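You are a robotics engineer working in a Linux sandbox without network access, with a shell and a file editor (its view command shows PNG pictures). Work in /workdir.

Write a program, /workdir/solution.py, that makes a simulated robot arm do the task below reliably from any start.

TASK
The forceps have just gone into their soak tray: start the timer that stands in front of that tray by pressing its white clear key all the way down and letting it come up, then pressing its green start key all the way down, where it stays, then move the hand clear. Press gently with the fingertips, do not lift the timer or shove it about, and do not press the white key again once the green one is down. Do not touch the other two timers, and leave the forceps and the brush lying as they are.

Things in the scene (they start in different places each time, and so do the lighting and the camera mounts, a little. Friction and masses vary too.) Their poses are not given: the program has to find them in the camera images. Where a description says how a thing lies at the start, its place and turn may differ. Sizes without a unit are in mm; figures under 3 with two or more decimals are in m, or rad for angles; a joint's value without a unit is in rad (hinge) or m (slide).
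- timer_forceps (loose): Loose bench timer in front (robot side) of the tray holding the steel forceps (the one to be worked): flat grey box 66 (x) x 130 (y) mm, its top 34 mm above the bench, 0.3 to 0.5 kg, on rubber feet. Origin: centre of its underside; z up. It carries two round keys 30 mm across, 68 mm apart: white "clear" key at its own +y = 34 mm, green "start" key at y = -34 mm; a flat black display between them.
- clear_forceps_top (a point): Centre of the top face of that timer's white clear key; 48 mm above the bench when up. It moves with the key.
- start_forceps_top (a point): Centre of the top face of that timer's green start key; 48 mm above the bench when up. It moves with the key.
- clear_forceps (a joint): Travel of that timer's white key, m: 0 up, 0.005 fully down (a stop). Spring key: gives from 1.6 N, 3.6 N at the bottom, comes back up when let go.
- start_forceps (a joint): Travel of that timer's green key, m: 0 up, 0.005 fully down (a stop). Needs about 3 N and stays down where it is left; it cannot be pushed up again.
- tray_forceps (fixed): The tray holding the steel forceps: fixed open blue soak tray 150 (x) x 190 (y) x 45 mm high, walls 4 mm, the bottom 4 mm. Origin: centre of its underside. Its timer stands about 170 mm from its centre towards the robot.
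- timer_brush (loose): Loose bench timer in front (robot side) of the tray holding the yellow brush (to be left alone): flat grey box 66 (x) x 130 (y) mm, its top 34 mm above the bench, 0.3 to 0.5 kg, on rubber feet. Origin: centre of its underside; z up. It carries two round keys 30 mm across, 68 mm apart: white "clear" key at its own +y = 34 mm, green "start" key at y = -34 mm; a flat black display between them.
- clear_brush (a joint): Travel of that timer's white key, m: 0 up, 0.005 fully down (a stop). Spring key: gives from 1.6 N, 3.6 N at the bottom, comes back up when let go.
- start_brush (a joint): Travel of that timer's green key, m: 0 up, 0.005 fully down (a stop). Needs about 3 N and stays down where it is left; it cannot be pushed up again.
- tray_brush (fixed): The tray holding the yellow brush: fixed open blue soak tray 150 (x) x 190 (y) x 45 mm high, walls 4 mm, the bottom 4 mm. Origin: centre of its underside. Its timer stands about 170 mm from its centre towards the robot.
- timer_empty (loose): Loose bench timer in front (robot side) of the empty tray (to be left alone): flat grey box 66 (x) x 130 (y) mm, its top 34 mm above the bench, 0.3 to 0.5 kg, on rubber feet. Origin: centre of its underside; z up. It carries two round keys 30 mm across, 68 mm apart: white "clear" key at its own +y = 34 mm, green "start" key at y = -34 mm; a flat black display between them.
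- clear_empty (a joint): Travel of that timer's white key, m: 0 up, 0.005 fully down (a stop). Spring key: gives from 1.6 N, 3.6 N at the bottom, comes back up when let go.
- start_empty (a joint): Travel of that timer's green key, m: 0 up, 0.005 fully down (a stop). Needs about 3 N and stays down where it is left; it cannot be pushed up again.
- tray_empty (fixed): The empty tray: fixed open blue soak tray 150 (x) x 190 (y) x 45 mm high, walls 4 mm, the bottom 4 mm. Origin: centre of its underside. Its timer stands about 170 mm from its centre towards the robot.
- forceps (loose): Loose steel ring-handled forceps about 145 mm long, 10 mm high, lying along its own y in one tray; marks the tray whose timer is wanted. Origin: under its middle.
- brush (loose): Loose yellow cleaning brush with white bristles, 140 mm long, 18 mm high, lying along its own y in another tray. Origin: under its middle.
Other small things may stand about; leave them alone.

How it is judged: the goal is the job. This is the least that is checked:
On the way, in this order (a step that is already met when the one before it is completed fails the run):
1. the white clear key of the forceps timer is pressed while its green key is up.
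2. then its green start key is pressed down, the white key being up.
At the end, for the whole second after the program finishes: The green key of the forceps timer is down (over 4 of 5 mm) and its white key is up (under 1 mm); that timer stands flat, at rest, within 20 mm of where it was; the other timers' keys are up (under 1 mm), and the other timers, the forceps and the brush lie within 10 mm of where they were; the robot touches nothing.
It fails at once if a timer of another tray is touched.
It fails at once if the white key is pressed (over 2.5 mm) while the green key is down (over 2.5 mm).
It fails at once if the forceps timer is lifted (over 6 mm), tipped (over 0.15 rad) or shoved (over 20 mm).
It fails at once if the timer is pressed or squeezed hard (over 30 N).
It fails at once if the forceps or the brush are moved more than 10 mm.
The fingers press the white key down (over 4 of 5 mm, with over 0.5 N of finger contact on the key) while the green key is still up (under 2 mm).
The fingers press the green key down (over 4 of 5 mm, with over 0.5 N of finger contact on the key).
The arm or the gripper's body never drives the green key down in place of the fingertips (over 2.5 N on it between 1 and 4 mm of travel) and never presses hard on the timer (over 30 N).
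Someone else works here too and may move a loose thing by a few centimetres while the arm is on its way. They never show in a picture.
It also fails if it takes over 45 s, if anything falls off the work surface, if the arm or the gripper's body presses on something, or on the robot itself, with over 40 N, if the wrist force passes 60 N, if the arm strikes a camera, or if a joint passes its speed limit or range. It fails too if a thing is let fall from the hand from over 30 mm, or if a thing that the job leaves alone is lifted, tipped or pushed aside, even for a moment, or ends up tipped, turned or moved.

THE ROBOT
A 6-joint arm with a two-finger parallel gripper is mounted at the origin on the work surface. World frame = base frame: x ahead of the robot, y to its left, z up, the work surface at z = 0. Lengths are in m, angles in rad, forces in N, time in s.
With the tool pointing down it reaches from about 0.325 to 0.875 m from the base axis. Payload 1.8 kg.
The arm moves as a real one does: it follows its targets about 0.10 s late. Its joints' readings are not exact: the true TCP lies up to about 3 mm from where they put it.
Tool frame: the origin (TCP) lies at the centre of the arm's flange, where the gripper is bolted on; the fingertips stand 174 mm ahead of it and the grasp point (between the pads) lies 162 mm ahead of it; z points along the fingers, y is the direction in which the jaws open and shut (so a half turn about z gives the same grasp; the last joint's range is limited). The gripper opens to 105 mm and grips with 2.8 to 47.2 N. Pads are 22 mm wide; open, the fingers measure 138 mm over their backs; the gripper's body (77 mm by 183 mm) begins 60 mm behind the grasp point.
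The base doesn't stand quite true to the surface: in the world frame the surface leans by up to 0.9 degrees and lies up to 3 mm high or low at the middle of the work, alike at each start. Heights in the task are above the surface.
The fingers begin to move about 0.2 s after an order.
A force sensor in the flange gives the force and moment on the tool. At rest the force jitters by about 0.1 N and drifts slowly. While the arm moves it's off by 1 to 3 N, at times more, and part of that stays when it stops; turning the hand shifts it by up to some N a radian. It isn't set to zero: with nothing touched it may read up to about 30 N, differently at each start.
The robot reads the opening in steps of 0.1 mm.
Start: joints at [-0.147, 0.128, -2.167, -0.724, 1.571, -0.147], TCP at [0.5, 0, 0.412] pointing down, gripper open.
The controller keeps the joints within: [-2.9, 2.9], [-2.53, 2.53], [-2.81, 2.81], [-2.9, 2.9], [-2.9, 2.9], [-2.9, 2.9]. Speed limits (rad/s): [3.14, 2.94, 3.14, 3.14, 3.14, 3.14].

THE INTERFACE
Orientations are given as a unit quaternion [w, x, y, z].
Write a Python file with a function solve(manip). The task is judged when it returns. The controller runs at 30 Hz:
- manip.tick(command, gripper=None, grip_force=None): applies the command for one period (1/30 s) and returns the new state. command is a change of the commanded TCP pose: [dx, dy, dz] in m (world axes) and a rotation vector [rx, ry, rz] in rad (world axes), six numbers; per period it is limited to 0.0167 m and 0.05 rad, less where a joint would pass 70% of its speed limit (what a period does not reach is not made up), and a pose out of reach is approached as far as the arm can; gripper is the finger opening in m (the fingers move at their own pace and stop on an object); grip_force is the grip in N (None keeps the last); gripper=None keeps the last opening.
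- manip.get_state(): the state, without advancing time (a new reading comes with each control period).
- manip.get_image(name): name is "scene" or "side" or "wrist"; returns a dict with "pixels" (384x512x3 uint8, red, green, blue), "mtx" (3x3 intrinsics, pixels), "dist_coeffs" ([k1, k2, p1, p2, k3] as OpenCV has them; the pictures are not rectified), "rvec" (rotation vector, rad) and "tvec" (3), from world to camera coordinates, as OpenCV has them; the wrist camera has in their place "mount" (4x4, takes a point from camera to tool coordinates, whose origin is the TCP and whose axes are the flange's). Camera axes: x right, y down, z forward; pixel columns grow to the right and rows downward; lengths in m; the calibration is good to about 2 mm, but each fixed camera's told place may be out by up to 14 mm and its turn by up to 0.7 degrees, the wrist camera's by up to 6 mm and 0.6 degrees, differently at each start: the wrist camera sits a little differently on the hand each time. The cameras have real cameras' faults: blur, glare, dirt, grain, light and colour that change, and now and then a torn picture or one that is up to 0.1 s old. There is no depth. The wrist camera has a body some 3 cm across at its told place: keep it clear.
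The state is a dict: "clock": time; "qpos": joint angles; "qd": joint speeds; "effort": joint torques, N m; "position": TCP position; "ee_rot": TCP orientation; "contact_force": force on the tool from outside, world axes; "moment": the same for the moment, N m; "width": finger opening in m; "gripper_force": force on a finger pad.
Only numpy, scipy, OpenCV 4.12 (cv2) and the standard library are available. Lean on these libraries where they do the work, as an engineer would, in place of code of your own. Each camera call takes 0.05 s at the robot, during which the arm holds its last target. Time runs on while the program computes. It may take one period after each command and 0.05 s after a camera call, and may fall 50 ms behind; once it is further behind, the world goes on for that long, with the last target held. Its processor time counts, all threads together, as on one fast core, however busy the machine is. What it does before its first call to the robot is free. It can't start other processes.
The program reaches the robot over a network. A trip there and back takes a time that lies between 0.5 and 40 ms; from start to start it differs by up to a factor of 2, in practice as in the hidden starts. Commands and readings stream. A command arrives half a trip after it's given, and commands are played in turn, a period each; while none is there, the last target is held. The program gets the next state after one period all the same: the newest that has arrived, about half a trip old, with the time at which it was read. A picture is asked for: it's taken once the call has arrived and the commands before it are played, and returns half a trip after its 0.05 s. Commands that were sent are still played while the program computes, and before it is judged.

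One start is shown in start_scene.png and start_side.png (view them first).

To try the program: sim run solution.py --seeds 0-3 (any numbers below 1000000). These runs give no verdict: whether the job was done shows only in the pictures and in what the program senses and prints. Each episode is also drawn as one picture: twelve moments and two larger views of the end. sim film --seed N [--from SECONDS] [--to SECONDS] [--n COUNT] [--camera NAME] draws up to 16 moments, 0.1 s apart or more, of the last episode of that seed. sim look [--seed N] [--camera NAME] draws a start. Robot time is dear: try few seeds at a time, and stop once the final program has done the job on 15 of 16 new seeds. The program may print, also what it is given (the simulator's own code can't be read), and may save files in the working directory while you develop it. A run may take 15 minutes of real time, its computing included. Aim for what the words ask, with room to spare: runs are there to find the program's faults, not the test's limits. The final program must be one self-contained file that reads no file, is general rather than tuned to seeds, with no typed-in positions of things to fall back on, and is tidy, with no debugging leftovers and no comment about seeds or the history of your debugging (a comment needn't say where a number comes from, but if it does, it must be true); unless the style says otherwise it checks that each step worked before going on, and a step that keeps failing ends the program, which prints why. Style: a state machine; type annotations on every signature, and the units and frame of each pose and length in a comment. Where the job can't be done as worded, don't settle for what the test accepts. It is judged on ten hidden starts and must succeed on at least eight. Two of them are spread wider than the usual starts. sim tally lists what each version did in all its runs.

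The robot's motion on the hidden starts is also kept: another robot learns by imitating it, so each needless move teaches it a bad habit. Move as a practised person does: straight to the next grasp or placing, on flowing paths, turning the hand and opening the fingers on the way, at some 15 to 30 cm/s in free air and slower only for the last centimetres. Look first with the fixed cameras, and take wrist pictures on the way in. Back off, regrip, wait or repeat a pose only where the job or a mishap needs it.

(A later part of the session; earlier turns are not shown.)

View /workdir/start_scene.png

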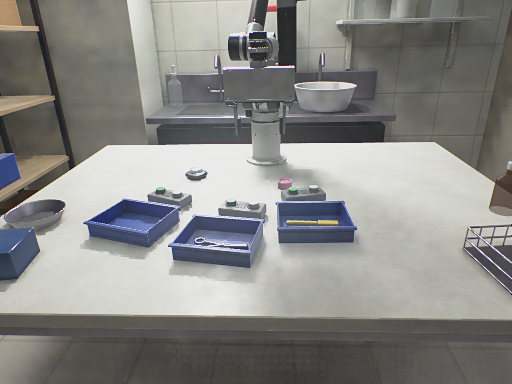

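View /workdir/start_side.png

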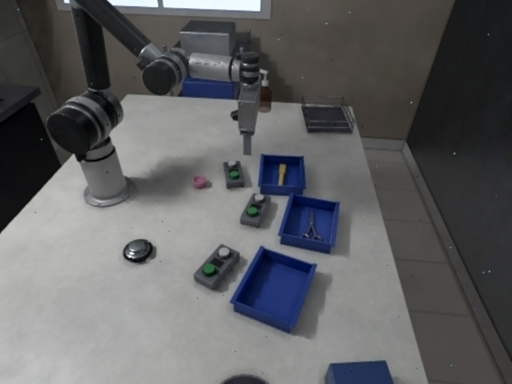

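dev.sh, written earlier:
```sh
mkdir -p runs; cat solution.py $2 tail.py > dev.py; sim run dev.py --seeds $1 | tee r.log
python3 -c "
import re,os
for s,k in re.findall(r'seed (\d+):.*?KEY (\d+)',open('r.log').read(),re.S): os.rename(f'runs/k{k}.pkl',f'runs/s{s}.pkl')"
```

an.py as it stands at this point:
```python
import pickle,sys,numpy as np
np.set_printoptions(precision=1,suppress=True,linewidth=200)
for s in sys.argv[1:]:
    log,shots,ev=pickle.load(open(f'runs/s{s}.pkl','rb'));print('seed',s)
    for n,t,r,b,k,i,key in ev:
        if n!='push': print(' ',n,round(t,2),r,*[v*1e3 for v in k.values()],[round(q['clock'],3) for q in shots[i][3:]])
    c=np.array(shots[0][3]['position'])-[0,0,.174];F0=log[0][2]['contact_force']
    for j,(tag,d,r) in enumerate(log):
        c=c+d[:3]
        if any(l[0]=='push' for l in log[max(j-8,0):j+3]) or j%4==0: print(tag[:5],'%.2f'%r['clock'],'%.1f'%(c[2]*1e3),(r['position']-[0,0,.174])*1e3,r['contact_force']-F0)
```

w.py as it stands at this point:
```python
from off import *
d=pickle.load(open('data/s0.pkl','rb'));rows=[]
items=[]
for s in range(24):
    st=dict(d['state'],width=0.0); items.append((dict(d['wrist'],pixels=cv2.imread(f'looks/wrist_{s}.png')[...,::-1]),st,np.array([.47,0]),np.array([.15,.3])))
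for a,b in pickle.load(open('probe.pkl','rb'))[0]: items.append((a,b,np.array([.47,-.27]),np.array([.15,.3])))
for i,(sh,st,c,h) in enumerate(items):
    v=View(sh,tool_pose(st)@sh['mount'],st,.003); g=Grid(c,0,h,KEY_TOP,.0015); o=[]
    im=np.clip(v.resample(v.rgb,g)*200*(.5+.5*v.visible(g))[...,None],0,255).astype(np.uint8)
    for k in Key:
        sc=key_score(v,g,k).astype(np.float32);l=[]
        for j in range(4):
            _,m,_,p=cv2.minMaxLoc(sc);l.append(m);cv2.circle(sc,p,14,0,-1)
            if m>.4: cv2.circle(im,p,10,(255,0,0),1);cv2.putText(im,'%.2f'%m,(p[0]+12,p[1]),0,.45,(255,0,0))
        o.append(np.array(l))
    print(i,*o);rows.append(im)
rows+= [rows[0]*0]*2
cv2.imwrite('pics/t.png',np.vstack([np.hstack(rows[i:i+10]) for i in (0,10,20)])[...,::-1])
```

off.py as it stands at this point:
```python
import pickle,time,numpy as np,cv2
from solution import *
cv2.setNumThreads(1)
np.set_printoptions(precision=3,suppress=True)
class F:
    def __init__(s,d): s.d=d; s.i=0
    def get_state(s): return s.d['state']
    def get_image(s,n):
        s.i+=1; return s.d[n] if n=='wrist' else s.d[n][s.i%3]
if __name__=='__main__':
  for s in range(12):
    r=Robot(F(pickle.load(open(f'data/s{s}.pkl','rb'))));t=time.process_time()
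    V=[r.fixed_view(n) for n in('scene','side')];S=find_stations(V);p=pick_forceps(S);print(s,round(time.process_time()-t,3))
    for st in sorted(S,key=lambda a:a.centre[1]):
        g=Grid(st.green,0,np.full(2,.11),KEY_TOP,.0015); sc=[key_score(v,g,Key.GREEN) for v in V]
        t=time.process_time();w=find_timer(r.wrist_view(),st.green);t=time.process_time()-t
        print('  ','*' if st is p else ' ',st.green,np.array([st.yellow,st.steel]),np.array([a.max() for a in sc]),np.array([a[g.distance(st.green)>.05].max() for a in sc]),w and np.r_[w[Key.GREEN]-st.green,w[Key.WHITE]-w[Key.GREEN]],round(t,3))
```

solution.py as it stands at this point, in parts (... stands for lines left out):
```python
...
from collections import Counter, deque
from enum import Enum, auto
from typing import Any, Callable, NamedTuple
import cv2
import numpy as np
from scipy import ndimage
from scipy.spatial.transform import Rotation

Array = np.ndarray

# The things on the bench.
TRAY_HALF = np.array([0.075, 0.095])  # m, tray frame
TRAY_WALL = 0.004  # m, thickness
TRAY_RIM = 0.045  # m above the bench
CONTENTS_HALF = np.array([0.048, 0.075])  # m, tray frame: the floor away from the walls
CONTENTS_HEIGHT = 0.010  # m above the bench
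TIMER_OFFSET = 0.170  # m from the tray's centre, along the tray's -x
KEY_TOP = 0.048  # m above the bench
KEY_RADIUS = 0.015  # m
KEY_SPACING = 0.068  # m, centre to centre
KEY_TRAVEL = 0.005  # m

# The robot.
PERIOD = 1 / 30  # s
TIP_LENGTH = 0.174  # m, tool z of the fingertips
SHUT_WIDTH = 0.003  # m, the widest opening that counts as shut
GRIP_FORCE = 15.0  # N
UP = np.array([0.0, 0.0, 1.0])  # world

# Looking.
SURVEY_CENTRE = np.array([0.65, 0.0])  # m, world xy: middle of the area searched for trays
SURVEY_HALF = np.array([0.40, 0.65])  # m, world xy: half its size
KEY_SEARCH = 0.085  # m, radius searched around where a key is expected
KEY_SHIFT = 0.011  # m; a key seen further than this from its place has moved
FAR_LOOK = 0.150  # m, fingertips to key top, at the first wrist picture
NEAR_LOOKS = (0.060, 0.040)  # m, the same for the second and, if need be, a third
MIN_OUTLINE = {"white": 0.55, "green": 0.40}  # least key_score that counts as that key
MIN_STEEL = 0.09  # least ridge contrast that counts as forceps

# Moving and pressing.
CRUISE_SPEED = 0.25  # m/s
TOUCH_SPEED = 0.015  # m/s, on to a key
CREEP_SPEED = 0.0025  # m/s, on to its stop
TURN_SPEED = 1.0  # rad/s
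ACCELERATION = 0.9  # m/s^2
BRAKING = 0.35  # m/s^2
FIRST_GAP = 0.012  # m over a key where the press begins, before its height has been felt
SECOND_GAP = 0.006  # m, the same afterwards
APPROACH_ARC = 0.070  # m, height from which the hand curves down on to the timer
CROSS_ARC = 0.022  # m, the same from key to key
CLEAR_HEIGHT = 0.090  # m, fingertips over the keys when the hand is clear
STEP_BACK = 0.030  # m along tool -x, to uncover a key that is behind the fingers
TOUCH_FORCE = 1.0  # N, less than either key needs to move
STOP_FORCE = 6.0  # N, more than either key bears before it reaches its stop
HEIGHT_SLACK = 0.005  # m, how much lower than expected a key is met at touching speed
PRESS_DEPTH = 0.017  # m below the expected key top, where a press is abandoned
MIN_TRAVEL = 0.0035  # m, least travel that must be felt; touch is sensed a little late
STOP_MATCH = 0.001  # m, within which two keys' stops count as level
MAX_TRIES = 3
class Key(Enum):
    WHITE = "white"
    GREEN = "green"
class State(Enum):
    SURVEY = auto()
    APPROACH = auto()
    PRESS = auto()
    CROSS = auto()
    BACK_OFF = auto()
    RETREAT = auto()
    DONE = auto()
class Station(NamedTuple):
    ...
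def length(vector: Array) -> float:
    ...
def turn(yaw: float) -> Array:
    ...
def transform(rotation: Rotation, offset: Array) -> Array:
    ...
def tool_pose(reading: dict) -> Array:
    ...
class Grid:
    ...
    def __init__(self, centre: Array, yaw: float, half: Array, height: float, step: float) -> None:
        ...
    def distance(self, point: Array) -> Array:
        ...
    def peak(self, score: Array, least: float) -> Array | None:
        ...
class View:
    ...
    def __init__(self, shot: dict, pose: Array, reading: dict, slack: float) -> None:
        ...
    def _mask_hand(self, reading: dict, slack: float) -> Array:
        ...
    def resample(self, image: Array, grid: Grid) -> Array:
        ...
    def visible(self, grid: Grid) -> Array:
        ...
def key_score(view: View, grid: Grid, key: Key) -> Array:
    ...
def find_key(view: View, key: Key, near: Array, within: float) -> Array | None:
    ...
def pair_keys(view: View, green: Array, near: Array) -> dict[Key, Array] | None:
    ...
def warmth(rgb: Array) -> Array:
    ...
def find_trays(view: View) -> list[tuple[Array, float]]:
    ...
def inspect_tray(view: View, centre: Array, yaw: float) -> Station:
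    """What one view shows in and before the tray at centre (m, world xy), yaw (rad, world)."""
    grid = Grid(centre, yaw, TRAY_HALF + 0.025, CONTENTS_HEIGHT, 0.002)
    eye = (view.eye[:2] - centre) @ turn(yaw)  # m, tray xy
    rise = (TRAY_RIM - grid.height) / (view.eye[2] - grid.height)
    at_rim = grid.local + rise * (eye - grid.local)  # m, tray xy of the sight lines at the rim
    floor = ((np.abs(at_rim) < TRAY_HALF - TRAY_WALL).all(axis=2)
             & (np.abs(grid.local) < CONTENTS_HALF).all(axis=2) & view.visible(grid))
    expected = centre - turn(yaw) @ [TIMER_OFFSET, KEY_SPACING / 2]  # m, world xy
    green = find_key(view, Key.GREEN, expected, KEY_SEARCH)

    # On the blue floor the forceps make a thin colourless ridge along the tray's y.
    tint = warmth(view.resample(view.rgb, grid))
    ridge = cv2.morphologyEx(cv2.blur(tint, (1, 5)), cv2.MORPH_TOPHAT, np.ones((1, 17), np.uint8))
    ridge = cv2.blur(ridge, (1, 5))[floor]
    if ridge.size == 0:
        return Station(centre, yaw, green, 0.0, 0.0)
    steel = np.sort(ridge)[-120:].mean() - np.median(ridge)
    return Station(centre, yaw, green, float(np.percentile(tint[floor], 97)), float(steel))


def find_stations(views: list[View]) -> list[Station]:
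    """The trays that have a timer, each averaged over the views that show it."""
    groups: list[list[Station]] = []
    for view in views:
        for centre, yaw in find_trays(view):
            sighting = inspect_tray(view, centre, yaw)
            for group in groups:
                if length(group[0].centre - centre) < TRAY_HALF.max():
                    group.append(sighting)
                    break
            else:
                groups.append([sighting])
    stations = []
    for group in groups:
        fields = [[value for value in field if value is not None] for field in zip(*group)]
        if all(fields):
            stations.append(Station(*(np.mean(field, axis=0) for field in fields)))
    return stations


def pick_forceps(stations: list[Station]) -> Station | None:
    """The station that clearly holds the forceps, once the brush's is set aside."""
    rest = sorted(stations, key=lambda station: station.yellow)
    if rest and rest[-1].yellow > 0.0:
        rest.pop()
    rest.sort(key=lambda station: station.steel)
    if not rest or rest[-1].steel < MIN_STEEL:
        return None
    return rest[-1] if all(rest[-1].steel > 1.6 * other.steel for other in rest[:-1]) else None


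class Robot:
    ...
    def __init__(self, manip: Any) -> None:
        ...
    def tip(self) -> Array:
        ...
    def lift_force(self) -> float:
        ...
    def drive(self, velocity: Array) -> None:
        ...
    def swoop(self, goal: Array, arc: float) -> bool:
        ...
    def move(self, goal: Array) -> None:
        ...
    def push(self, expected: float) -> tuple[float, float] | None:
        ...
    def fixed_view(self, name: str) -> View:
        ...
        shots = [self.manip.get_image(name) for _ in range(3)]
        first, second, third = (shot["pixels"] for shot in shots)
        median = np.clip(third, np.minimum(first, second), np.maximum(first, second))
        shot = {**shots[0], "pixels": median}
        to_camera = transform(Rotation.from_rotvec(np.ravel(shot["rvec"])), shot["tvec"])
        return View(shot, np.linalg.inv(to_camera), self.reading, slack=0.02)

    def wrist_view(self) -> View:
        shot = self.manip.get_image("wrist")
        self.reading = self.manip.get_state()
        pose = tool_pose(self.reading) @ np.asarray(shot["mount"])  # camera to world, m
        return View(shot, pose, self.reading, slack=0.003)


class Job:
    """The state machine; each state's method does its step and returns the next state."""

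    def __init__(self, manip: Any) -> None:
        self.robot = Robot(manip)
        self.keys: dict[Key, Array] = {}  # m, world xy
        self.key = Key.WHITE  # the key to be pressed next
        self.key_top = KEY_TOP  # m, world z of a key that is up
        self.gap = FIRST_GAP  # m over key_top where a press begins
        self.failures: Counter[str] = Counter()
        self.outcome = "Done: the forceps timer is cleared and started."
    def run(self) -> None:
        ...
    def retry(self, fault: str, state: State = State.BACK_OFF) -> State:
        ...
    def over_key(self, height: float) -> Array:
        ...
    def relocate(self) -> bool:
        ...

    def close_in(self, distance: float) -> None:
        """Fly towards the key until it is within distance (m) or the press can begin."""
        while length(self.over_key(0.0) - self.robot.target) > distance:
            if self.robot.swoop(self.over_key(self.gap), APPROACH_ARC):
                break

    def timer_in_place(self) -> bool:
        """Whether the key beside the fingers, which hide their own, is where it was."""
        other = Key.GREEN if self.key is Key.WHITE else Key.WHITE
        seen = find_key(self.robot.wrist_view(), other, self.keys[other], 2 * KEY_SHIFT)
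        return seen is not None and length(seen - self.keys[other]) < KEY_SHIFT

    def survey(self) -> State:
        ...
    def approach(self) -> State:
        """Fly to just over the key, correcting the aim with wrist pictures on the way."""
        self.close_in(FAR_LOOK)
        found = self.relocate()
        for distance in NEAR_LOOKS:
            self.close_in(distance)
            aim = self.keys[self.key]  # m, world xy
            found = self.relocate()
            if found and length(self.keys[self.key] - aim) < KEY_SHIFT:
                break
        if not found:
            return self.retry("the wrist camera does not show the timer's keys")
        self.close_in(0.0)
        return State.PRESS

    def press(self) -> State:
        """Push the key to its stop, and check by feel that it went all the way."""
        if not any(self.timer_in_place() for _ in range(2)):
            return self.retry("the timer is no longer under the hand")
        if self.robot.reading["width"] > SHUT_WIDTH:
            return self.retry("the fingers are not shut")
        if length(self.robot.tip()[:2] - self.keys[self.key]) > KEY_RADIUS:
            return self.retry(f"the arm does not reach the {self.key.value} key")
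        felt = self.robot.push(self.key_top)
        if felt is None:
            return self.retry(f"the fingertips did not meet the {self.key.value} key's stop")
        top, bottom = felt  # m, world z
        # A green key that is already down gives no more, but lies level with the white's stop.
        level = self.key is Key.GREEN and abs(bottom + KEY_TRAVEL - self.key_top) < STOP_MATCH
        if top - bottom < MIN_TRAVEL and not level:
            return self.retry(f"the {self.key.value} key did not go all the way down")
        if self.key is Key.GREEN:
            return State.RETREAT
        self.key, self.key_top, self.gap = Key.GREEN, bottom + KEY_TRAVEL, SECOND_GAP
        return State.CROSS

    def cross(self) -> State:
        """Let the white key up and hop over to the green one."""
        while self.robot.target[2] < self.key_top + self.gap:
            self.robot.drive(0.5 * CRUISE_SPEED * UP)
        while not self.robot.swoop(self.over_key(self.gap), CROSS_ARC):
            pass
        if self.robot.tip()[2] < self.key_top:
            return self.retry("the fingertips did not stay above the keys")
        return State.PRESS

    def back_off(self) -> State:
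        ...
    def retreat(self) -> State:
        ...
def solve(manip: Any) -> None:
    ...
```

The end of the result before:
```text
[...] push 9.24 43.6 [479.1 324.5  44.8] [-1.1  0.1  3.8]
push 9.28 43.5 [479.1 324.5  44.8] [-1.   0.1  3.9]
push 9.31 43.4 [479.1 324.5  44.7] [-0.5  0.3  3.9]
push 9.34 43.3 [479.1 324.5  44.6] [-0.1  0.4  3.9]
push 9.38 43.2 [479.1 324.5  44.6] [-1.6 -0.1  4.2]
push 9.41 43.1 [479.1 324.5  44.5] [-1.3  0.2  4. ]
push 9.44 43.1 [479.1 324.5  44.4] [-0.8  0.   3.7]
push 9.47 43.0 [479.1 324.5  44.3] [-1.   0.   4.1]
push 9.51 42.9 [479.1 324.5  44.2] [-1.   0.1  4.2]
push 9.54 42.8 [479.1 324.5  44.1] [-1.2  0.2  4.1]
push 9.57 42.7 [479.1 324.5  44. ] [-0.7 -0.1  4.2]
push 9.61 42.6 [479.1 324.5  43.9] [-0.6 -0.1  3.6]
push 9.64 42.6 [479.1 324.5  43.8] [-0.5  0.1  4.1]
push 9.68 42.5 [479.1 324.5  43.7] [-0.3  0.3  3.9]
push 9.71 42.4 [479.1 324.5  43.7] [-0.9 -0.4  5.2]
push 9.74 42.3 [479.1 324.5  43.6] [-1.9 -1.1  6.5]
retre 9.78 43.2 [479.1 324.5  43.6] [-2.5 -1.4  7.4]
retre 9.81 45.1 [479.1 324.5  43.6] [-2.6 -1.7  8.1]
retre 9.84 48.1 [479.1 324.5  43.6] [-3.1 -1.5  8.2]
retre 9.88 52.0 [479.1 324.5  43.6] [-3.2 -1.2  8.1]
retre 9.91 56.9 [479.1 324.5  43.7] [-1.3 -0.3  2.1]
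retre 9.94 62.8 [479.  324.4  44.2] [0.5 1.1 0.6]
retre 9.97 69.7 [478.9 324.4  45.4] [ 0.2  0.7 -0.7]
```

```bash
cd /workdir; cat > vw.py <<'E'
import sys,pickle
from solution import *
np.set_printoptions(precision=1,suppress=True,linewidth=200)
ims=[]
for s in sys.argv[1:]:
    log,shots,ev=pickle.load(open(f'runs/s{s}.pkl','rb'))
    for n,t,r,b,k,i,key in ev:
        if n not in('relocate','timer_in_place'):continue
        _,_,sh,a,st=shots[i];v=View(sh,tool_pose(st)@sh['mount'],st,.003);im=sh['pixels'][...,::-1].copy();o=[]
        for kk,p in k.items():
            c=np.array([[p[0]+.015*np.cos(u),p[1]+.015*np.sin(u),KEY_TOP,1] for u in np.arange(0,6.3,.3)])@v.from_world.T
            for q in cv2.projectPoints(c,np.zeros(3),np.zeros(3),v.matrix,v.distortion)[0]: cv2.circle(im,tuple(int(x) for x in q[0].round()),1,(0,0,255),-1)
            g=Grid(p,0,np.full(2,.04),KEY_TOP,.0015);sc=key_score(v,g,Key(kk))*(g.distance(p)<.02);o+=[(g.peak(sc,-1)-p)*1e3,round(float(sc.max()),2)]
        print(s,n[:5],r,st['position']*1e3,(a['position']-st['position'])*1e3,k['white']*1e3,*o)
        cv2.putText(im,f'{s} {n} {r}',(5,20),0,.6,(0,255,255),2);ims.append(im)
ims+=[ims[0]*0]*(-len(ims)%4)
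m=np.vstack([np.hstack(ims[i:i+4]) for i in range(0,len(ims),4)]);f=min(1,2000/len(m),.9)
cv2.imwrite('pics/t.png',cv2.resize(m,None,fx=f,fy=f,interpolation=cv2.INTER_AREA))
E
python3 vw.py 1 2 3 4
```

View /workdir/pics/t.png

```text
1 reloc True [524.8  -7.  378.2] [-9.5  3.5 16.1] [570.1 -21.9] [3. 0.] 0.73 [4.5 3. ] 0.83
1 reloc True [563.2 -17.2 288.1] [-3.7  0.9 16.2] [568.2 -17.5] [ 3. -3.] 0.75 [6. 0.] 0.82
1 timer True [568.4 -18.2 236.9] [-0.   0.   3.4] [568.2 -17.5] [ 1.5 -1.5] 0.26 [0. 0.] 0.79
1 timer True [528.1 -74.7 231. ] [ 0.2 -0.   3.7] [568.2 -17.5] [0. 0.] 0.81 [ 3.  -4.5] 0.28
2 reloc True [437.6 228.4 342.7] [  5.2 -14.6   6.5] [367.5 332. ] [ 7.5 -6. ] 0.81 [ 6. -3.] 0.8
2 reloc True [375.6 326.  297.1] [ 5.5 -7.3 10.9] [368.8 324.4] [4.5 0. ] 0.77 [4.5 4.5] 0.81
2 timer True [368.  327.6 238.2] [-0.1  1.2  2.7] [368.8 324.4] [ 6. -6.] 0.53 [ 6. -3.] 0.8
2 timer True [401.5 262.4 228.1] [0.1 0.  2.3] [368.8 324.4] [ 7.5 -7.5] 0.81 [10.5 -4.5] 0.4
3 reloc True [494.3 -14.6 385.7] [ 2.4  6.1 14.1] [448.7 -49.4] [9.  1.5] 0.84 [9. 6.] 0.82
3 reloc True [458.8 -44.4 290.2] [ 3.4  2.3 15.8] [454.7 -45.9] [ 3.  -1.5] 0.75 [4.5 3. ] 0.82
3 timer True [457.1 -45.5 238.8] [ 0.7 -0.2  2.7] [454.7 -45.9] [4.5 1.5] 0.28 [3. 3.] 0.76
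3 timer True [ 447.4 -114.9  229.3] [ 0.  -0.   1.9] [454.7 -45.9] [4.5 1.5] 0.82 [7.5 0. ] 0.42
4 reloc True [470.4 284.3 338.2] [  1.8 -17.6   4.9] [462.7 402. ] [ 1.5 -3. ] 0.84 [ 1.5 -1.5] 0.82
4 reloc True [464.4 393.1 291.6] [  0.6 -10.   12.5] [459.2 399.6] [ 6. -3.] 0.78 [6. 3.] 0.83
4 timer True [460.7 399.8 237.3] [0.9 0.1 3. ] [459.2 399.6] [ 6.  -7.5] 0.41 [ 4.5 -3. ] 0.81
4 timer False [473.  330.8 228.8] [0.2 0.1 3.9] [459.2 399.6] [  6. -12.] 0.71 [  9.  -10.5] 0.41
4 timer False [473.  330.8 228.1] [-0.  -0.   0.7] [459.2 399.6] [  6.  -10.5] 0.73 [ 9. -9.] 0.4
4 reloc True [444.1 337.5 313.1] [ 1.3 -0.5 -2.6] [460.7 394.9] [ 1.5 -3. ] 0.83 [ 3.  -1.5] 0.84
4 reloc True [455.  334.5 288.5] [-6.4  2.  12.5] [466.2 391.3] [ 4.5 -6. ] 0.75 [ 3.  -1.5] 0.83
4 timer True [477.4 325.4 229.4] [-1.   0.5  1.6] [466.2 391.3] [ 0. -3.] 0.75 [ 6.  -1.5] 0.28
```

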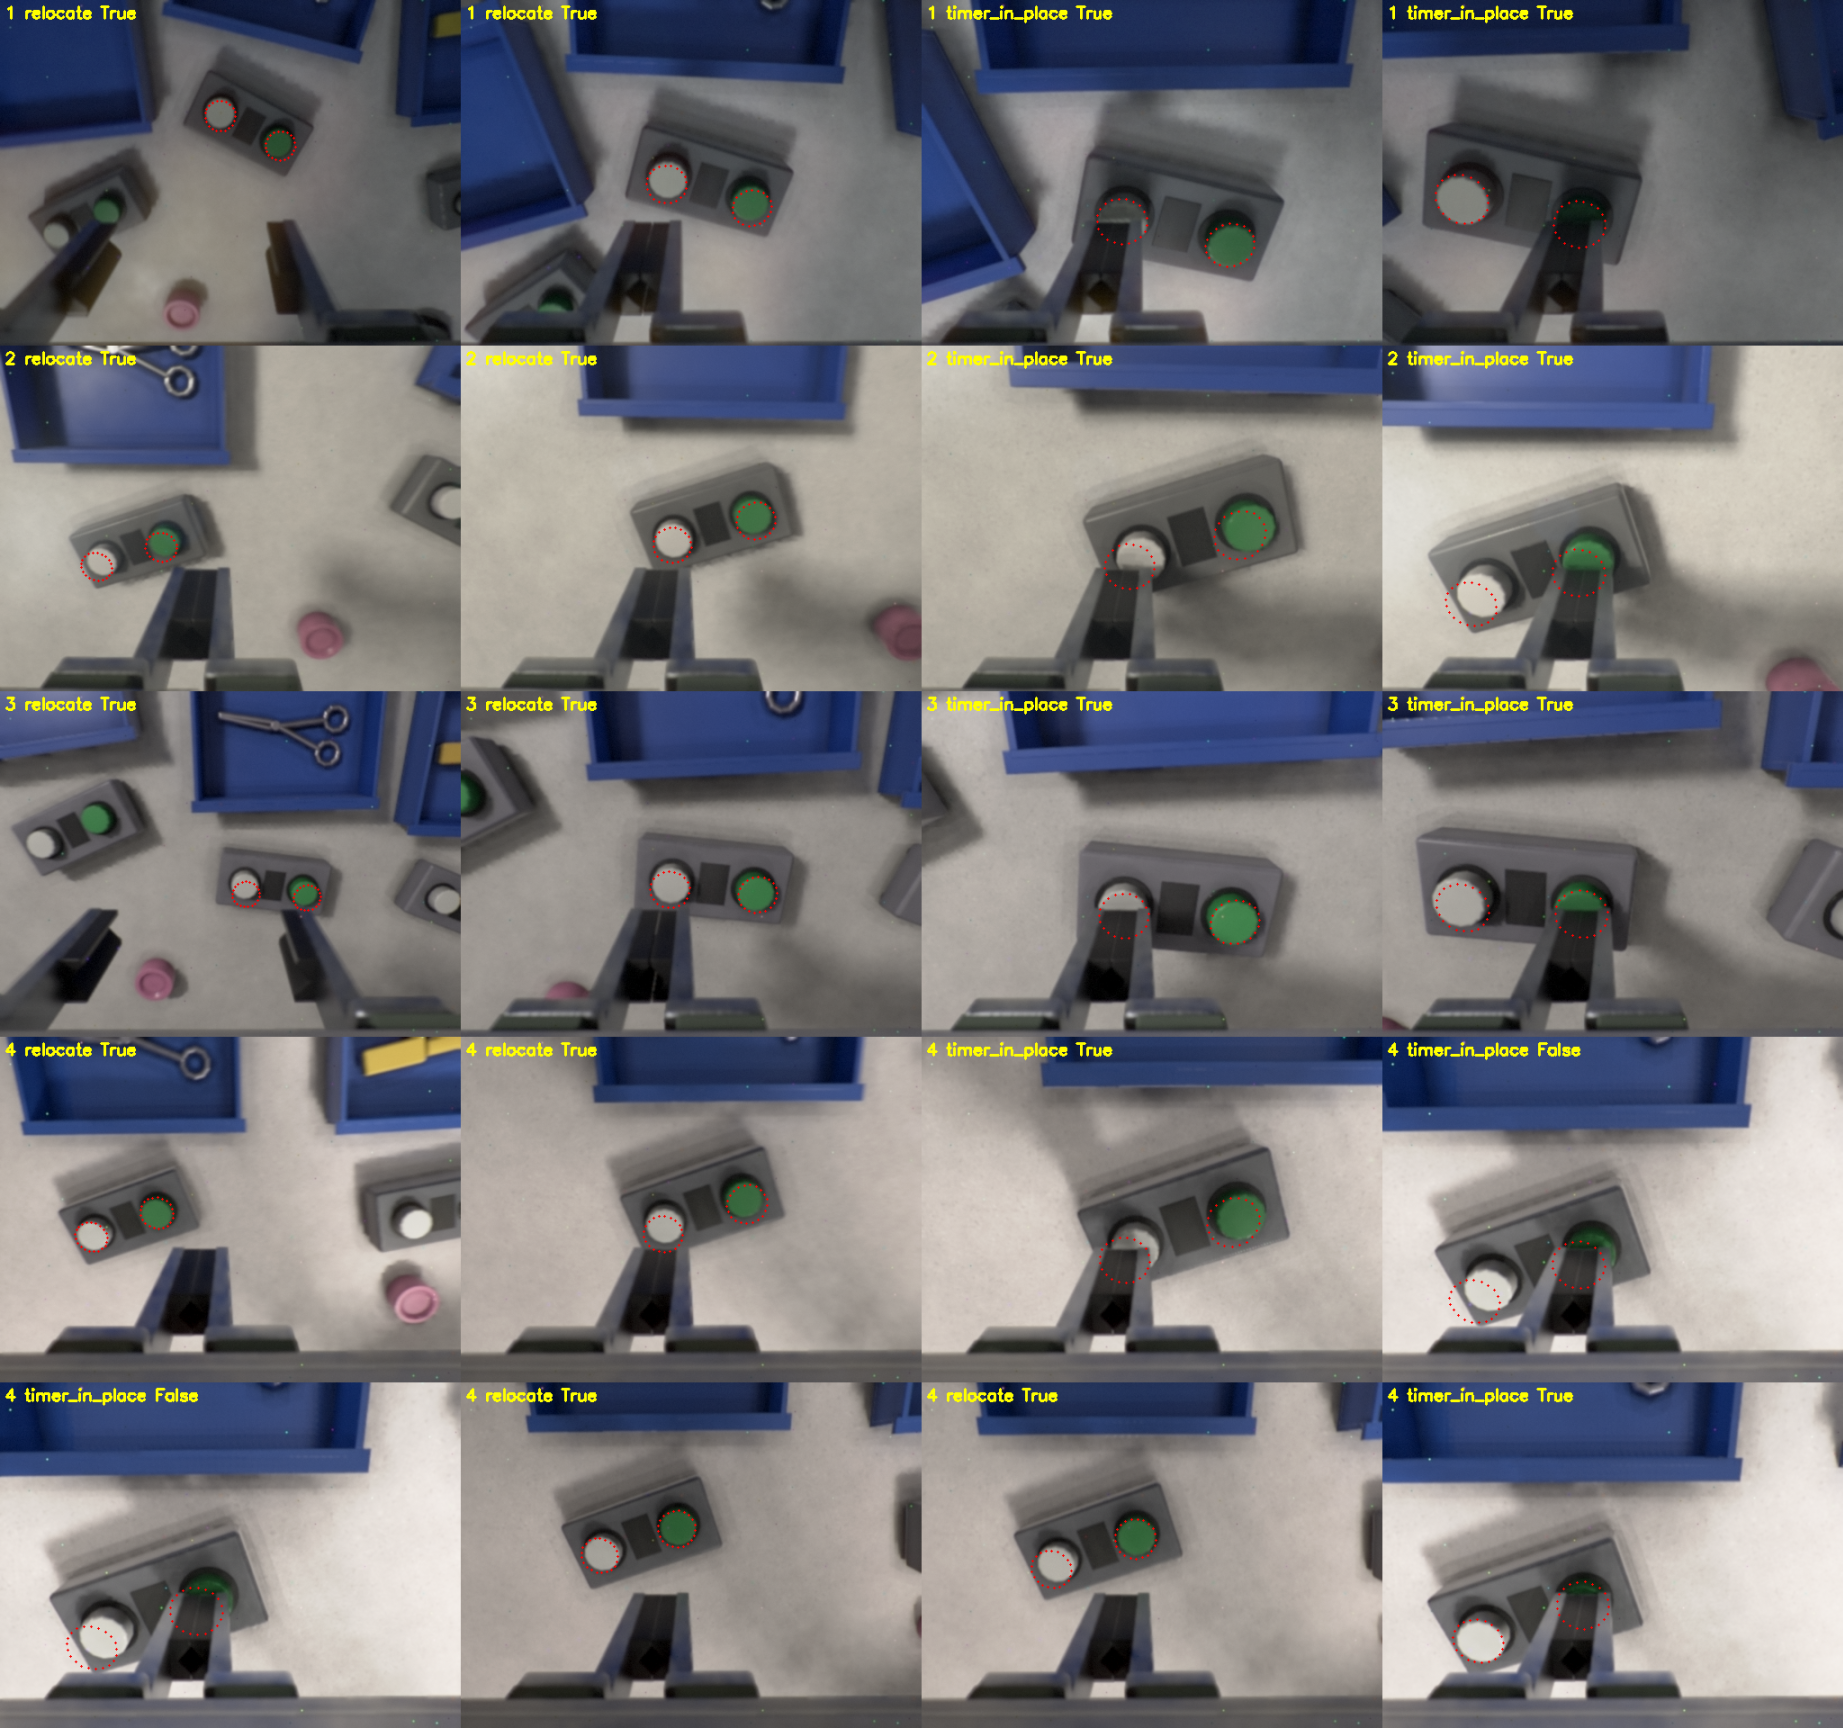

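```bash
cd /workdir; cat > tm.py <<'E'
import sys,pickle
from solution import *
np.set_printoptions(precision=1,suppress=True,linewidth=200)
for f in (-.5,0,.3,1):
  print('f',f)
  for s in range(5):
    log,shots,ev=pickle.load(open(f'runs/s{s}.pkl','rb'));o=[];P=[]
    for n,t,r,b,k,i,key in ev:
        if n not in('relocate','timer_in_place'):continue
        _,_,sh,a,st=shots[i];st=dict(st,**{q:a[q]+f*(st[q]-a[q]) for q in('position','ee_rot')});v=View(sh,tool_pose(st)@sh['mount'],st,.003)
        if n=='relocate':
            p=pair_keys(v,find_key(v,Key.GREEN,k['green'],.08),k['white']);P.append(p[Key.WHITE]*1e3)
        else:
            ok=Key.GREEN if key=='white' else Key.WHITE;o.append((find_key(v,ok,p[ok],.022)-p[ok])*1e3)
    print(s,*P,'|',*o)
E
python3 tm.py
```

```text
f -0.5
0 [ 443.8 -220.5] [ 446.7 -223.8] | [-3. -6.] [-4.5 -1.5]
1 [560.5 -14. ] [563.8 -16.5] | [0. 0.] [4.5 1.5]
2 [379.2 309.7] [377.1 313.7] | [-4.5  7.5] [-1.5  4.5]
3 [455.2 -40.9] [461.1 -42.4] | [-3. -3.] [-3.  -1.5]
4 [465.1 375.9] [461.2 384.9] [463.2 392.7] [455.8 395.4] | [ 3.  10.5] [3.  7.5] [3.  4.5] [ 7.5 -6. ]
f 0
0 [ 443.8 -226.4] [ 444.9 -227.5] | [-3.  -1.5] [-1.5  1.5]
1 [564.2 -16.7] [563.5 -15.9] | [1.5 0. ] [4.5 0. ]
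2 [374.7 317.8] [373.8 316.7] | [-1.5  4.5] [1.5 1.5]
3 [457.  -42.3] [459.  -43.4] | [-1.5 -1.5] [-1.5  0. ]
4 [463.2 386.7] [460.9 390.3] [461.9 393.9] [460.  394.7] | [3. 6.] [3. 0.] [ 4.5 -1.5] [ 4.5 -6. ]
f 0.3
0 [ 439.9 -232.1] [ 444.9 -229. ] | [-1.5  0. ] [-1.5  1.5]
1 [567.2 -18.2] [565.2 -16.6] | [0. 0.] [3. 0.]
2 [373.2 320.7] [372.8 319.7] | [1.5 1.5] [ 3.  -1.5]
3 [453.9 -44.2] [457.1 -44.5] | [0. 0.] [1.5 0. ]
4 [463.2 391.2] [460.6 392.6] [461.7 394.2] [461.5 393.6] | [3. 3.] [ 4.5 -3. ] [ 4.5 -3. ] [ 3.  -4.5]
f 1
0 [ 437.6 -242.3] [ 441.4 -233.3] | [1.5 4.5] [3. 6.]
1 [571.4 -21.7] [568.7 -18.1] | [0. 0.] [-1.5  0. ]
2 [370.1 330.8] [367.6 324.2] | [ 6.  -4.5] [ 9.  -7.5]
3 [449.9 -49.4] [452.6 -46.3] | [4.5 3. ] [6.  1.5]
4 [463.2 401.6] [458.3 400.3] [461.8 393.5] [466. 391.] | [ 4.5 -4.5] [  7.5 -13.5] [  7.5 -12. ] [ 0. -3.]
```

```bash
cd /workdir; python3 - <<'E'
t=open('solution.py').read()
def r(a,b):
    global t
    assert t.count(a)==1,a
    t=t.replace(a,b)
i=t.index("    def wrist_view");j=t.index("class Job")
t=t[:i]+'''    def wrist_view(self) -> View:
        """A wrist picture, placed where the moving hand was when it was taken."""
        before = self.reading
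        shot = self.manip.get_image("wrist")
        after = self.reading = self.manip.get_state()
        share = CAMERA_TIME / max(after["clock"] - before["clock"], CAMERA_TIME)
        moved = np.subtract(after["position"], before["position"])  # m, world
        taken = {**before, "position": after["position"] - share * moved}
        pose = tool_pose(taken) @ np.asarray(shot["mount"])  # camera to world, m
        return View(shot, pose, taken, slack=0.003)


'''+t[j:]
r("PERIOD = 1 / 30  # s\n","PERIOD = 1 / 30  # s\nCAMERA_TIME = 0.05  # s from the taking of a picture to the end of its call\n")
r("FAR_LOOK)\n        found = self.relocate()","FAR_LOOK)\n        self.relocate()")
r("CREEP_SPEED = 0.0025","CREEP_SPEED = 0.003")
r("the fingertips did not stay above the keys","the fingertips did not come off the white key")
open('solution.py','w').write(t)
E
cat > inj.py <<'E'

_rel=Job.relocate
def _r(self):
    self._n=getattr(self,'_n',0)+1
    r=_rel(self)
    if self._n==WHEN: self.keys={k:v+SH for k,v in self.keys.items()}; print('injected',WHEN,SH)
    return r
Job.relocate=_r
E
for c in "5 1 0.04,0.0" "6 2 0.01,-0.04"; do set -- $c; (cat inj.py; echo "WHEN=$2;SH=np.array([$3])") > i2.py; bash dev.sh $1 i2.py; done; bash dev.sh 4;  python3 vw.py 4 5 6
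```

View /workdir/pics/t.png

```text
seed 5: ran (10.77 s, 0.18 s of it while the program computed)
  peaks (forces smoothed over 0.04 s; joint_speed as a share of its limit): {'wrist_N': 10.87, 'joint_speed': 0.21}
  printed:
    injected 1 [0.04 0.  ]
    Trying again: the wrist camera does not show the timer's keys.
    push [0.0507 0.005 ] [ 0.4426 -0.2825]
    push [0.0507 0.0048] [ 0.4439 -0.3506]
    Done: the forceps timer is cleared and started.
    KEY 747149
seed 5 drawn, picture: /workdir/pics/film_22_5.png
1 run
seed 6: ran (10.11 s, 0.15 s of it while the program computed)
  peaks (forces smoothed over 0.04 s; joint_speed as a share of its limit): {'wrist_N': 10.23, 'joint_speed': 0.25}
  printed:
    injected 2 [ 0.01 -0.04]
    push [0.0507 0.0049] [ 0.4647 -0.2682]
    push [0.0507 0.0047] [ 0.469  -0.3361]
    Done: the forceps timer is cleared and started.
    KEY 687503
seed 6 drawn, picture: /workdir/pics/film_23_6.png
1 run
seed 4: ran (9.42 s, 0.2 s of it while the program computed)
  peaks (forces smoothed over 0.04 s; joint_speed as a share of its limit): {'wrist_N': 11.24, 'joint_speed': 0.24}
  printed:
    push [0.048  0.0048] [0.4605 0.3936]
    push [0.0484 0.0048] [0.4739 0.3269]
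    Done: the forceps timer is cleared and started.
    KEY 130508
seed 4 drawn, picture: /workdir/pics/film_24_4.png
1 run
4 reloc True [470.4 284.3 338.2] [  1.8 -17.6   4.9] [462.7 391.5] [1.5 7.5] 0.84 [1.5 9. ] 0.82
4 reloc True [464.3 383.1 290.3] [ 0.7 -9.3 13. ] [460.3 393.6] [4.5 3. ] 0.77 [4.5 7.5] 0.82
4 timer True [461.4 393.6 236.6] [ 0.2 -0.3  1.9] [460.3 393.6] [ 6.  -1.5] 0.35 [3.  1.5] 0.81
4 timer True [475.  324.9 228.8] [0.2 0.1 3.9] [460.3 393.6] [ 6. -6.] 0.76 [ 9.  -4.5] 0.33
5 reloc True [ 459.7 -189.1  349. ] [ 3.9 16.9  6.7] [ 474.5 -288. ] [ -6. -18.] 0.19 [-19.5   1.5] 0.13
5 reloc False [ 472.1 -279.   286.8] [-2.5  8.6 15.4] [ 446. -279.] [ 6.  -7.5] 0.25 [ 4.5 -1.5] 0.8
5 reloc False [ 448.1 -280.3  262.4] [ 6.7 -3.4 -2.3] [ 446. -279.] [-4.5 -1.5] 0.42 [-4.5  0. ] 0.76
5 reloc True [ 416.4 -281.5  312.8] [ 1.2  0.3 -2.2] [ 442.8 -282.2] [0. 0.] 0.8 [0.  1.5] 0.81
5 reloc True [ 429.4 -285.1  288.1] [-5.6  0.5 12.7] [ 442.4 -282.4] [7.5 0. ] 0.73 [7.5 4.5] 0.82
5 timer True [ 440.8 -283.6  235.1] [-0.9 -0.5  1.1] [ 442.4 -282.4] [4.5 0. ] 0.39 [4.5 3. ] 0.75
5 timer True [ 444.8 -350.7  230.9] [-0.1  0.1  0.9] [ 442.4 -282.4] [ 4.5 -1.5] 0.8 [10.5 -1.5] 0.26
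6 reloc True [ 476.4 -165.9  353.1] [ 2.4 15.   6.4] [ 463.5 -267.2] [ -1.5 -12. ] 0.86 [ -1.5 -10.5] 0.79
6 reloc True [ 464.7 -256.6  289.8] [ 0.7  6.9 12.6] [ 473.3 -307.5] [18.  -7.5] 0.25 [-40.5 -40.5] -0.0
6 reloc True [ 475.7 -314.4  267.5] [-0.6  3.5  5.7] [ 464.5 -268.2] [ 0.  -1.5] 0.81 [-1.5 -1.5] 0.56
6 timer True [ 464.9 -265.7  233.6] [-0.   1.1  0.8] [ 464.5 -268.2] [ 3.  -1.5] 0.22 [-6. -3.] 0.77
6 timer True [ 468.8 -337.7  231.1] [-0.1  0.1  0.7] [ 464.5 -268.2] [-1.5  1.5] 0.77 [ 4.5 -6. ] 0.08
```

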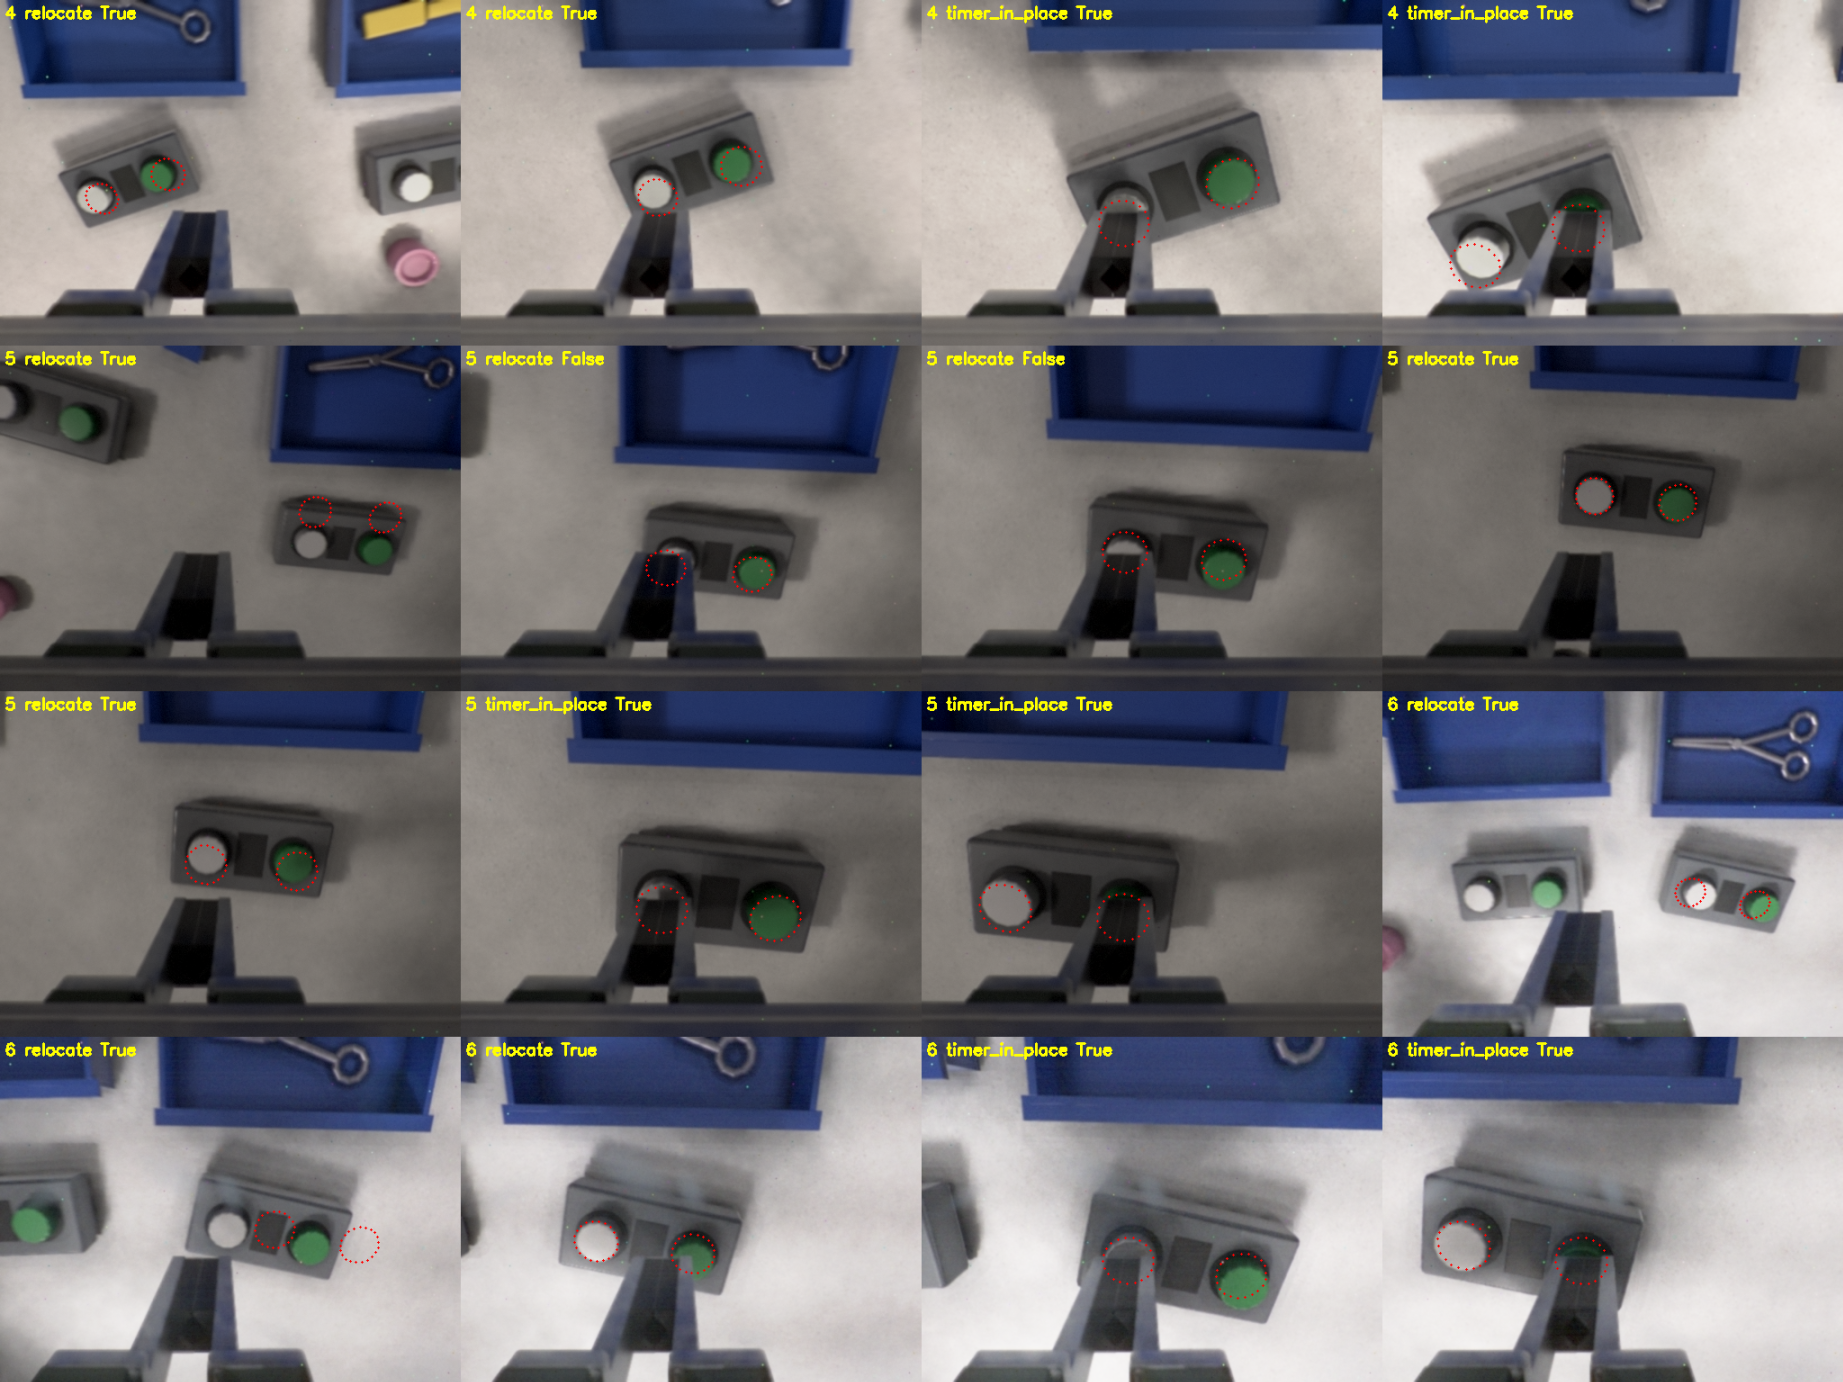

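```bash
cd /workdir; python3 - <<'E'
t=open('solution.py').read()
def r(a,b):
    global t
    assert t.count(a)==1,a
    t=t.replace(a,b)
r("KEY_SHIFT = 0.011","KEY_SHIFT = 0.013")
r("green, 0.0, 0.0)","green, -np.inf, 0.0)")
r('''        fields = [[value for value in field if value is not None] for field in zip(*group)]
        if all(fields):
            stations.append(Station(*(np.mean(field, axis=0) for field in fields)))
''','''        centres, yaws, greens, yellows, steels = zip(*group)
        if seen := [green for green in greens if green is not None]:
            stations.append(Station(np.mean(centres, axis=0), float(np.mean(yaws)),
                                    np.mean(seen, axis=0), max(yellows), float(np.mean(steels))))
''')
r("each averaged over the views","each merged from the views")
r("if rest and rest[-1].yellow > 0.0:","if len(rest) >= TRAY_COUNT or (rest and rest[-1].yellow > 0.1):")
r("TRAY_HALF = np","TRAY_COUNT = 3\nTRAY_HALF = np")
open('solution.py','w').write(t)
E
for s in $(seq 24 59); do for c in scene side; do mv $(sim look --seed $s --camera $c | cut -d' ' -f2) looks/${c}_$s.png; done; done
cat > st.py <<'E'
from off import *
import copy
D=[pickle.load(open(f'data/s{s}.pkl','rb')) for s in range(12)]
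def sig(im):
    g=cv2.GaussianBlur(np.log(cv2.cvtColor(im,cv2.COLOR_RGB2GRAY)+10.).astype(np.float32),(0,0),2);g=cv2.GaussianBlur(np.hypot(*np.gradient(g)),(0,0),2);g-=g.mean();return g/np.linalg.norm(g)
ref={n:[sig(d[n][0]['pixels']) for d in D] for n in('scene','side')}
for s in range(12,60):
    d=dict(D[0])
    for n in ref:
        im=cv2.imread(f'looks/{n}_{s}.png')[...,::-1].copy();q=sig(im);k=np.argmax([(q*r).sum() for r in ref[n]]);d[n]=[dict(D[k][n][0],pixels=im)]*3
    r=Robot(F(d));V=[r.fixed_view(n) for n in ref];S=sorted(find_stations(V),key=lambda a:a.centre[1]);p=pick_forceps(S)
    print(s,[len(find_trays(v)) for v in V],[len(find_stations([v])) for v in V],[i for i,a in enumerate(S) if a is p],np.array([a.yellow for a in S]),np.array([a.steel for a in S]))
E
python3 st.py
```

```text
12 [3, 3] [3, 3] [0] [-0.131  0.573 -0.425] [0.312 0.91  0.022]
13 [3, 3] [3, 2] [0] [-0.118  0.664 -0.531] [0.395 0.746 0.033]
14 [3, 3] [3, 2] [1] [ 0.697 -0.092 -0.617] [0.982 0.387 0.042]
15 [3, 3] [3, 2] [2] [ 0.602 -0.662 -0.171] [1.042 0.021 0.272]
16 [3, 3] [3, 2] [0] [-0.076  0.552 -0.353] [0.269 0.781 0.016]
17 [3, 3] [3, 2] [2] [ 0.601 -0.446 -0.107] [0.844 0.022 0.234]
18 [3, 3] [3, 2] [2] [ 0.5   -0.465 -0.127] [0.821 0.042 0.206]
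19 [3, 3] [3, 2] [1] [ 0.545 -0.094 -0.671] [0.957 0.441 0.023]
20 [3, 3] [3, 3] [2] [ 0.466 -0.516 -0.231] [0.797 0.053 0.351]
21 [3, 3] [3, 3] [0] [-0.118 -0.34   0.31 ] [0.328 0.025 0.478]
22 [3, 3] [3, 2] [0] [-0.177 -0.588  0.617] [0.545 0.057 0.76 ]
23 [3, 3] [3, 2] [2] [-0.657  0.649 -0.198] [0.019 1.017 0.359]
24 [3, 3] [3, 3] [2] [-0.233  0.626 -0.084] [0.028 0.594 0.352]
25 [3, 3] [3, 3] [0] [-0.09   0.612 -0.566] [0.362 0.844 0.025]
26 [3, 3] [3, 2] [1] [ 0.512 -0.093 -0.48 ] [0.746 0.298 0.045]
27 [3, 3] [3, 3] [2] [-0.595  0.564 -0.107] [0.013 0.742 0.429]
28 [3, 3] [3, 2] [1] [ 0.615 -0.138 -0.684] [1.044 0.429 0.029]
29 [3, 3] [3, 2] [2] [-0.296  0.526 -0.142] [0.012 0.502 0.185]
30 [3, 3] [3, 2] [0] [-0.032 -0.612  0.628] [0.463 0.027 0.758]
31 [3, 3] [3, 2] [0] [-0.17   0.558 -0.54 ] [0.246 0.626 0.032]
32 [3, 3] [3, 2] [2] [ 0.667 -0.434 -0.054] [0.645 0.028 0.307]
33 [3, 3] [3, 2] [0] [-0.134  0.567 -0.427] [0.407 0.856 0.028]
34 [3, 3] [3, 1] [2] [ 0.643 -0.722 -0.174] [0.851 0.024 0.345]
35 [3, 3] [3, 2] [0] [-0.061 -0.187  0.574] [0.348 0.035 0.676]
36 [3, 3] [3, 2] [1] [-0.608 -0.103  0.668] [0.035 0.411 0.77 ]
37 [3, 3] [3, 1] [2] [-0.336  0.638 -0.156] [0.04  0.87  0.335]
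38 [3, 3] [3, 2] [2] [ 0.408 -0.518 -0.116] [0.694 0.026 0.304]
39 [3, 3] [3, 2] [1] [-0.545 -0.118  0.638] [0.014 0.335 0.827]
40 [3, 3] [3, 2] [1] [-0.396 -0.114  0.474] [0.049 0.37  0.649]
41 [3, 3] [3, 3] [0] [-0.135 -0.788  0.666] [0.525 0.043 0.797]
42 [3, 3] [3, 3] [2] [-0.731  0.657 -0.138] [0.026 0.956 0.422]
43 [3, 3] [3, 2] [1] [-0.538 -0.097  0.359] [0.026 0.325 0.459]
44 [2, 3] [2, 2] [1] [-0.387 -0.062] [0.025 0.287]
45 [3, 3] [3, 2] [0] [-0.121  0.574 -0.213] [0.4   0.806 0.07 ]
46 [3, 3] [3, 2] [2] [-0.436  0.453 -0.135] [0.042 0.803 0.269]
47 [3, 3] [3, 3] [1] [ 0.656 -0.105 -0.677] [0.959 0.553 0.04 ]
48 [3, 3] [3, 2] [2] [ 0.59  -0.213 -0.196] [0.977 0.064 0.372]
49 [3, 3] [3, 3] [1] [-0.587 -0.072  0.61 ] [0.048 0.427 0.787]
50 [3, 3] [3, 2] [0] [-0.066  0.665 -0.661] [0.377 0.869 0.048]
51 [3, 3] [3, 3] [2] [ 0.586 -0.214 -0.157] [0.861 0.03  0.284]
52 [3, 3] [3, 3] [1] [ 0.575 -0.133 -0.609] [0.926 0.444 0.055]
53 [3, 3] [3, 3] [2] [ 0.633 -0.73  -0.159] [0.918 0.029 0.322]
54 [3, 3] [3, 2] [1] [-0.472 -0.118  0.516] [0.03  0.251 0.603]
55 [3, 3] [3, 2] [0] [-0.147 -0.561  0.438] [0.426 0.043 0.747]
56 [2, 3] [2, 3] [0] [-0.1    0.401 -0.659] [0.415 0.783 0.069]
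57 [3, 3] [3, 3] [2] [ 0.606 -0.598 -0.106] [0.885 0.045 0.343]
58 [3, 3] [3, 3] [2] [-0.56   0.481 -0.08 ] [0.035 0.71  0.26 ]
59 [3, 3] [3, 2] [1] [-0.674 -0.18   0.535] [0.029 0.56  0.821]
```

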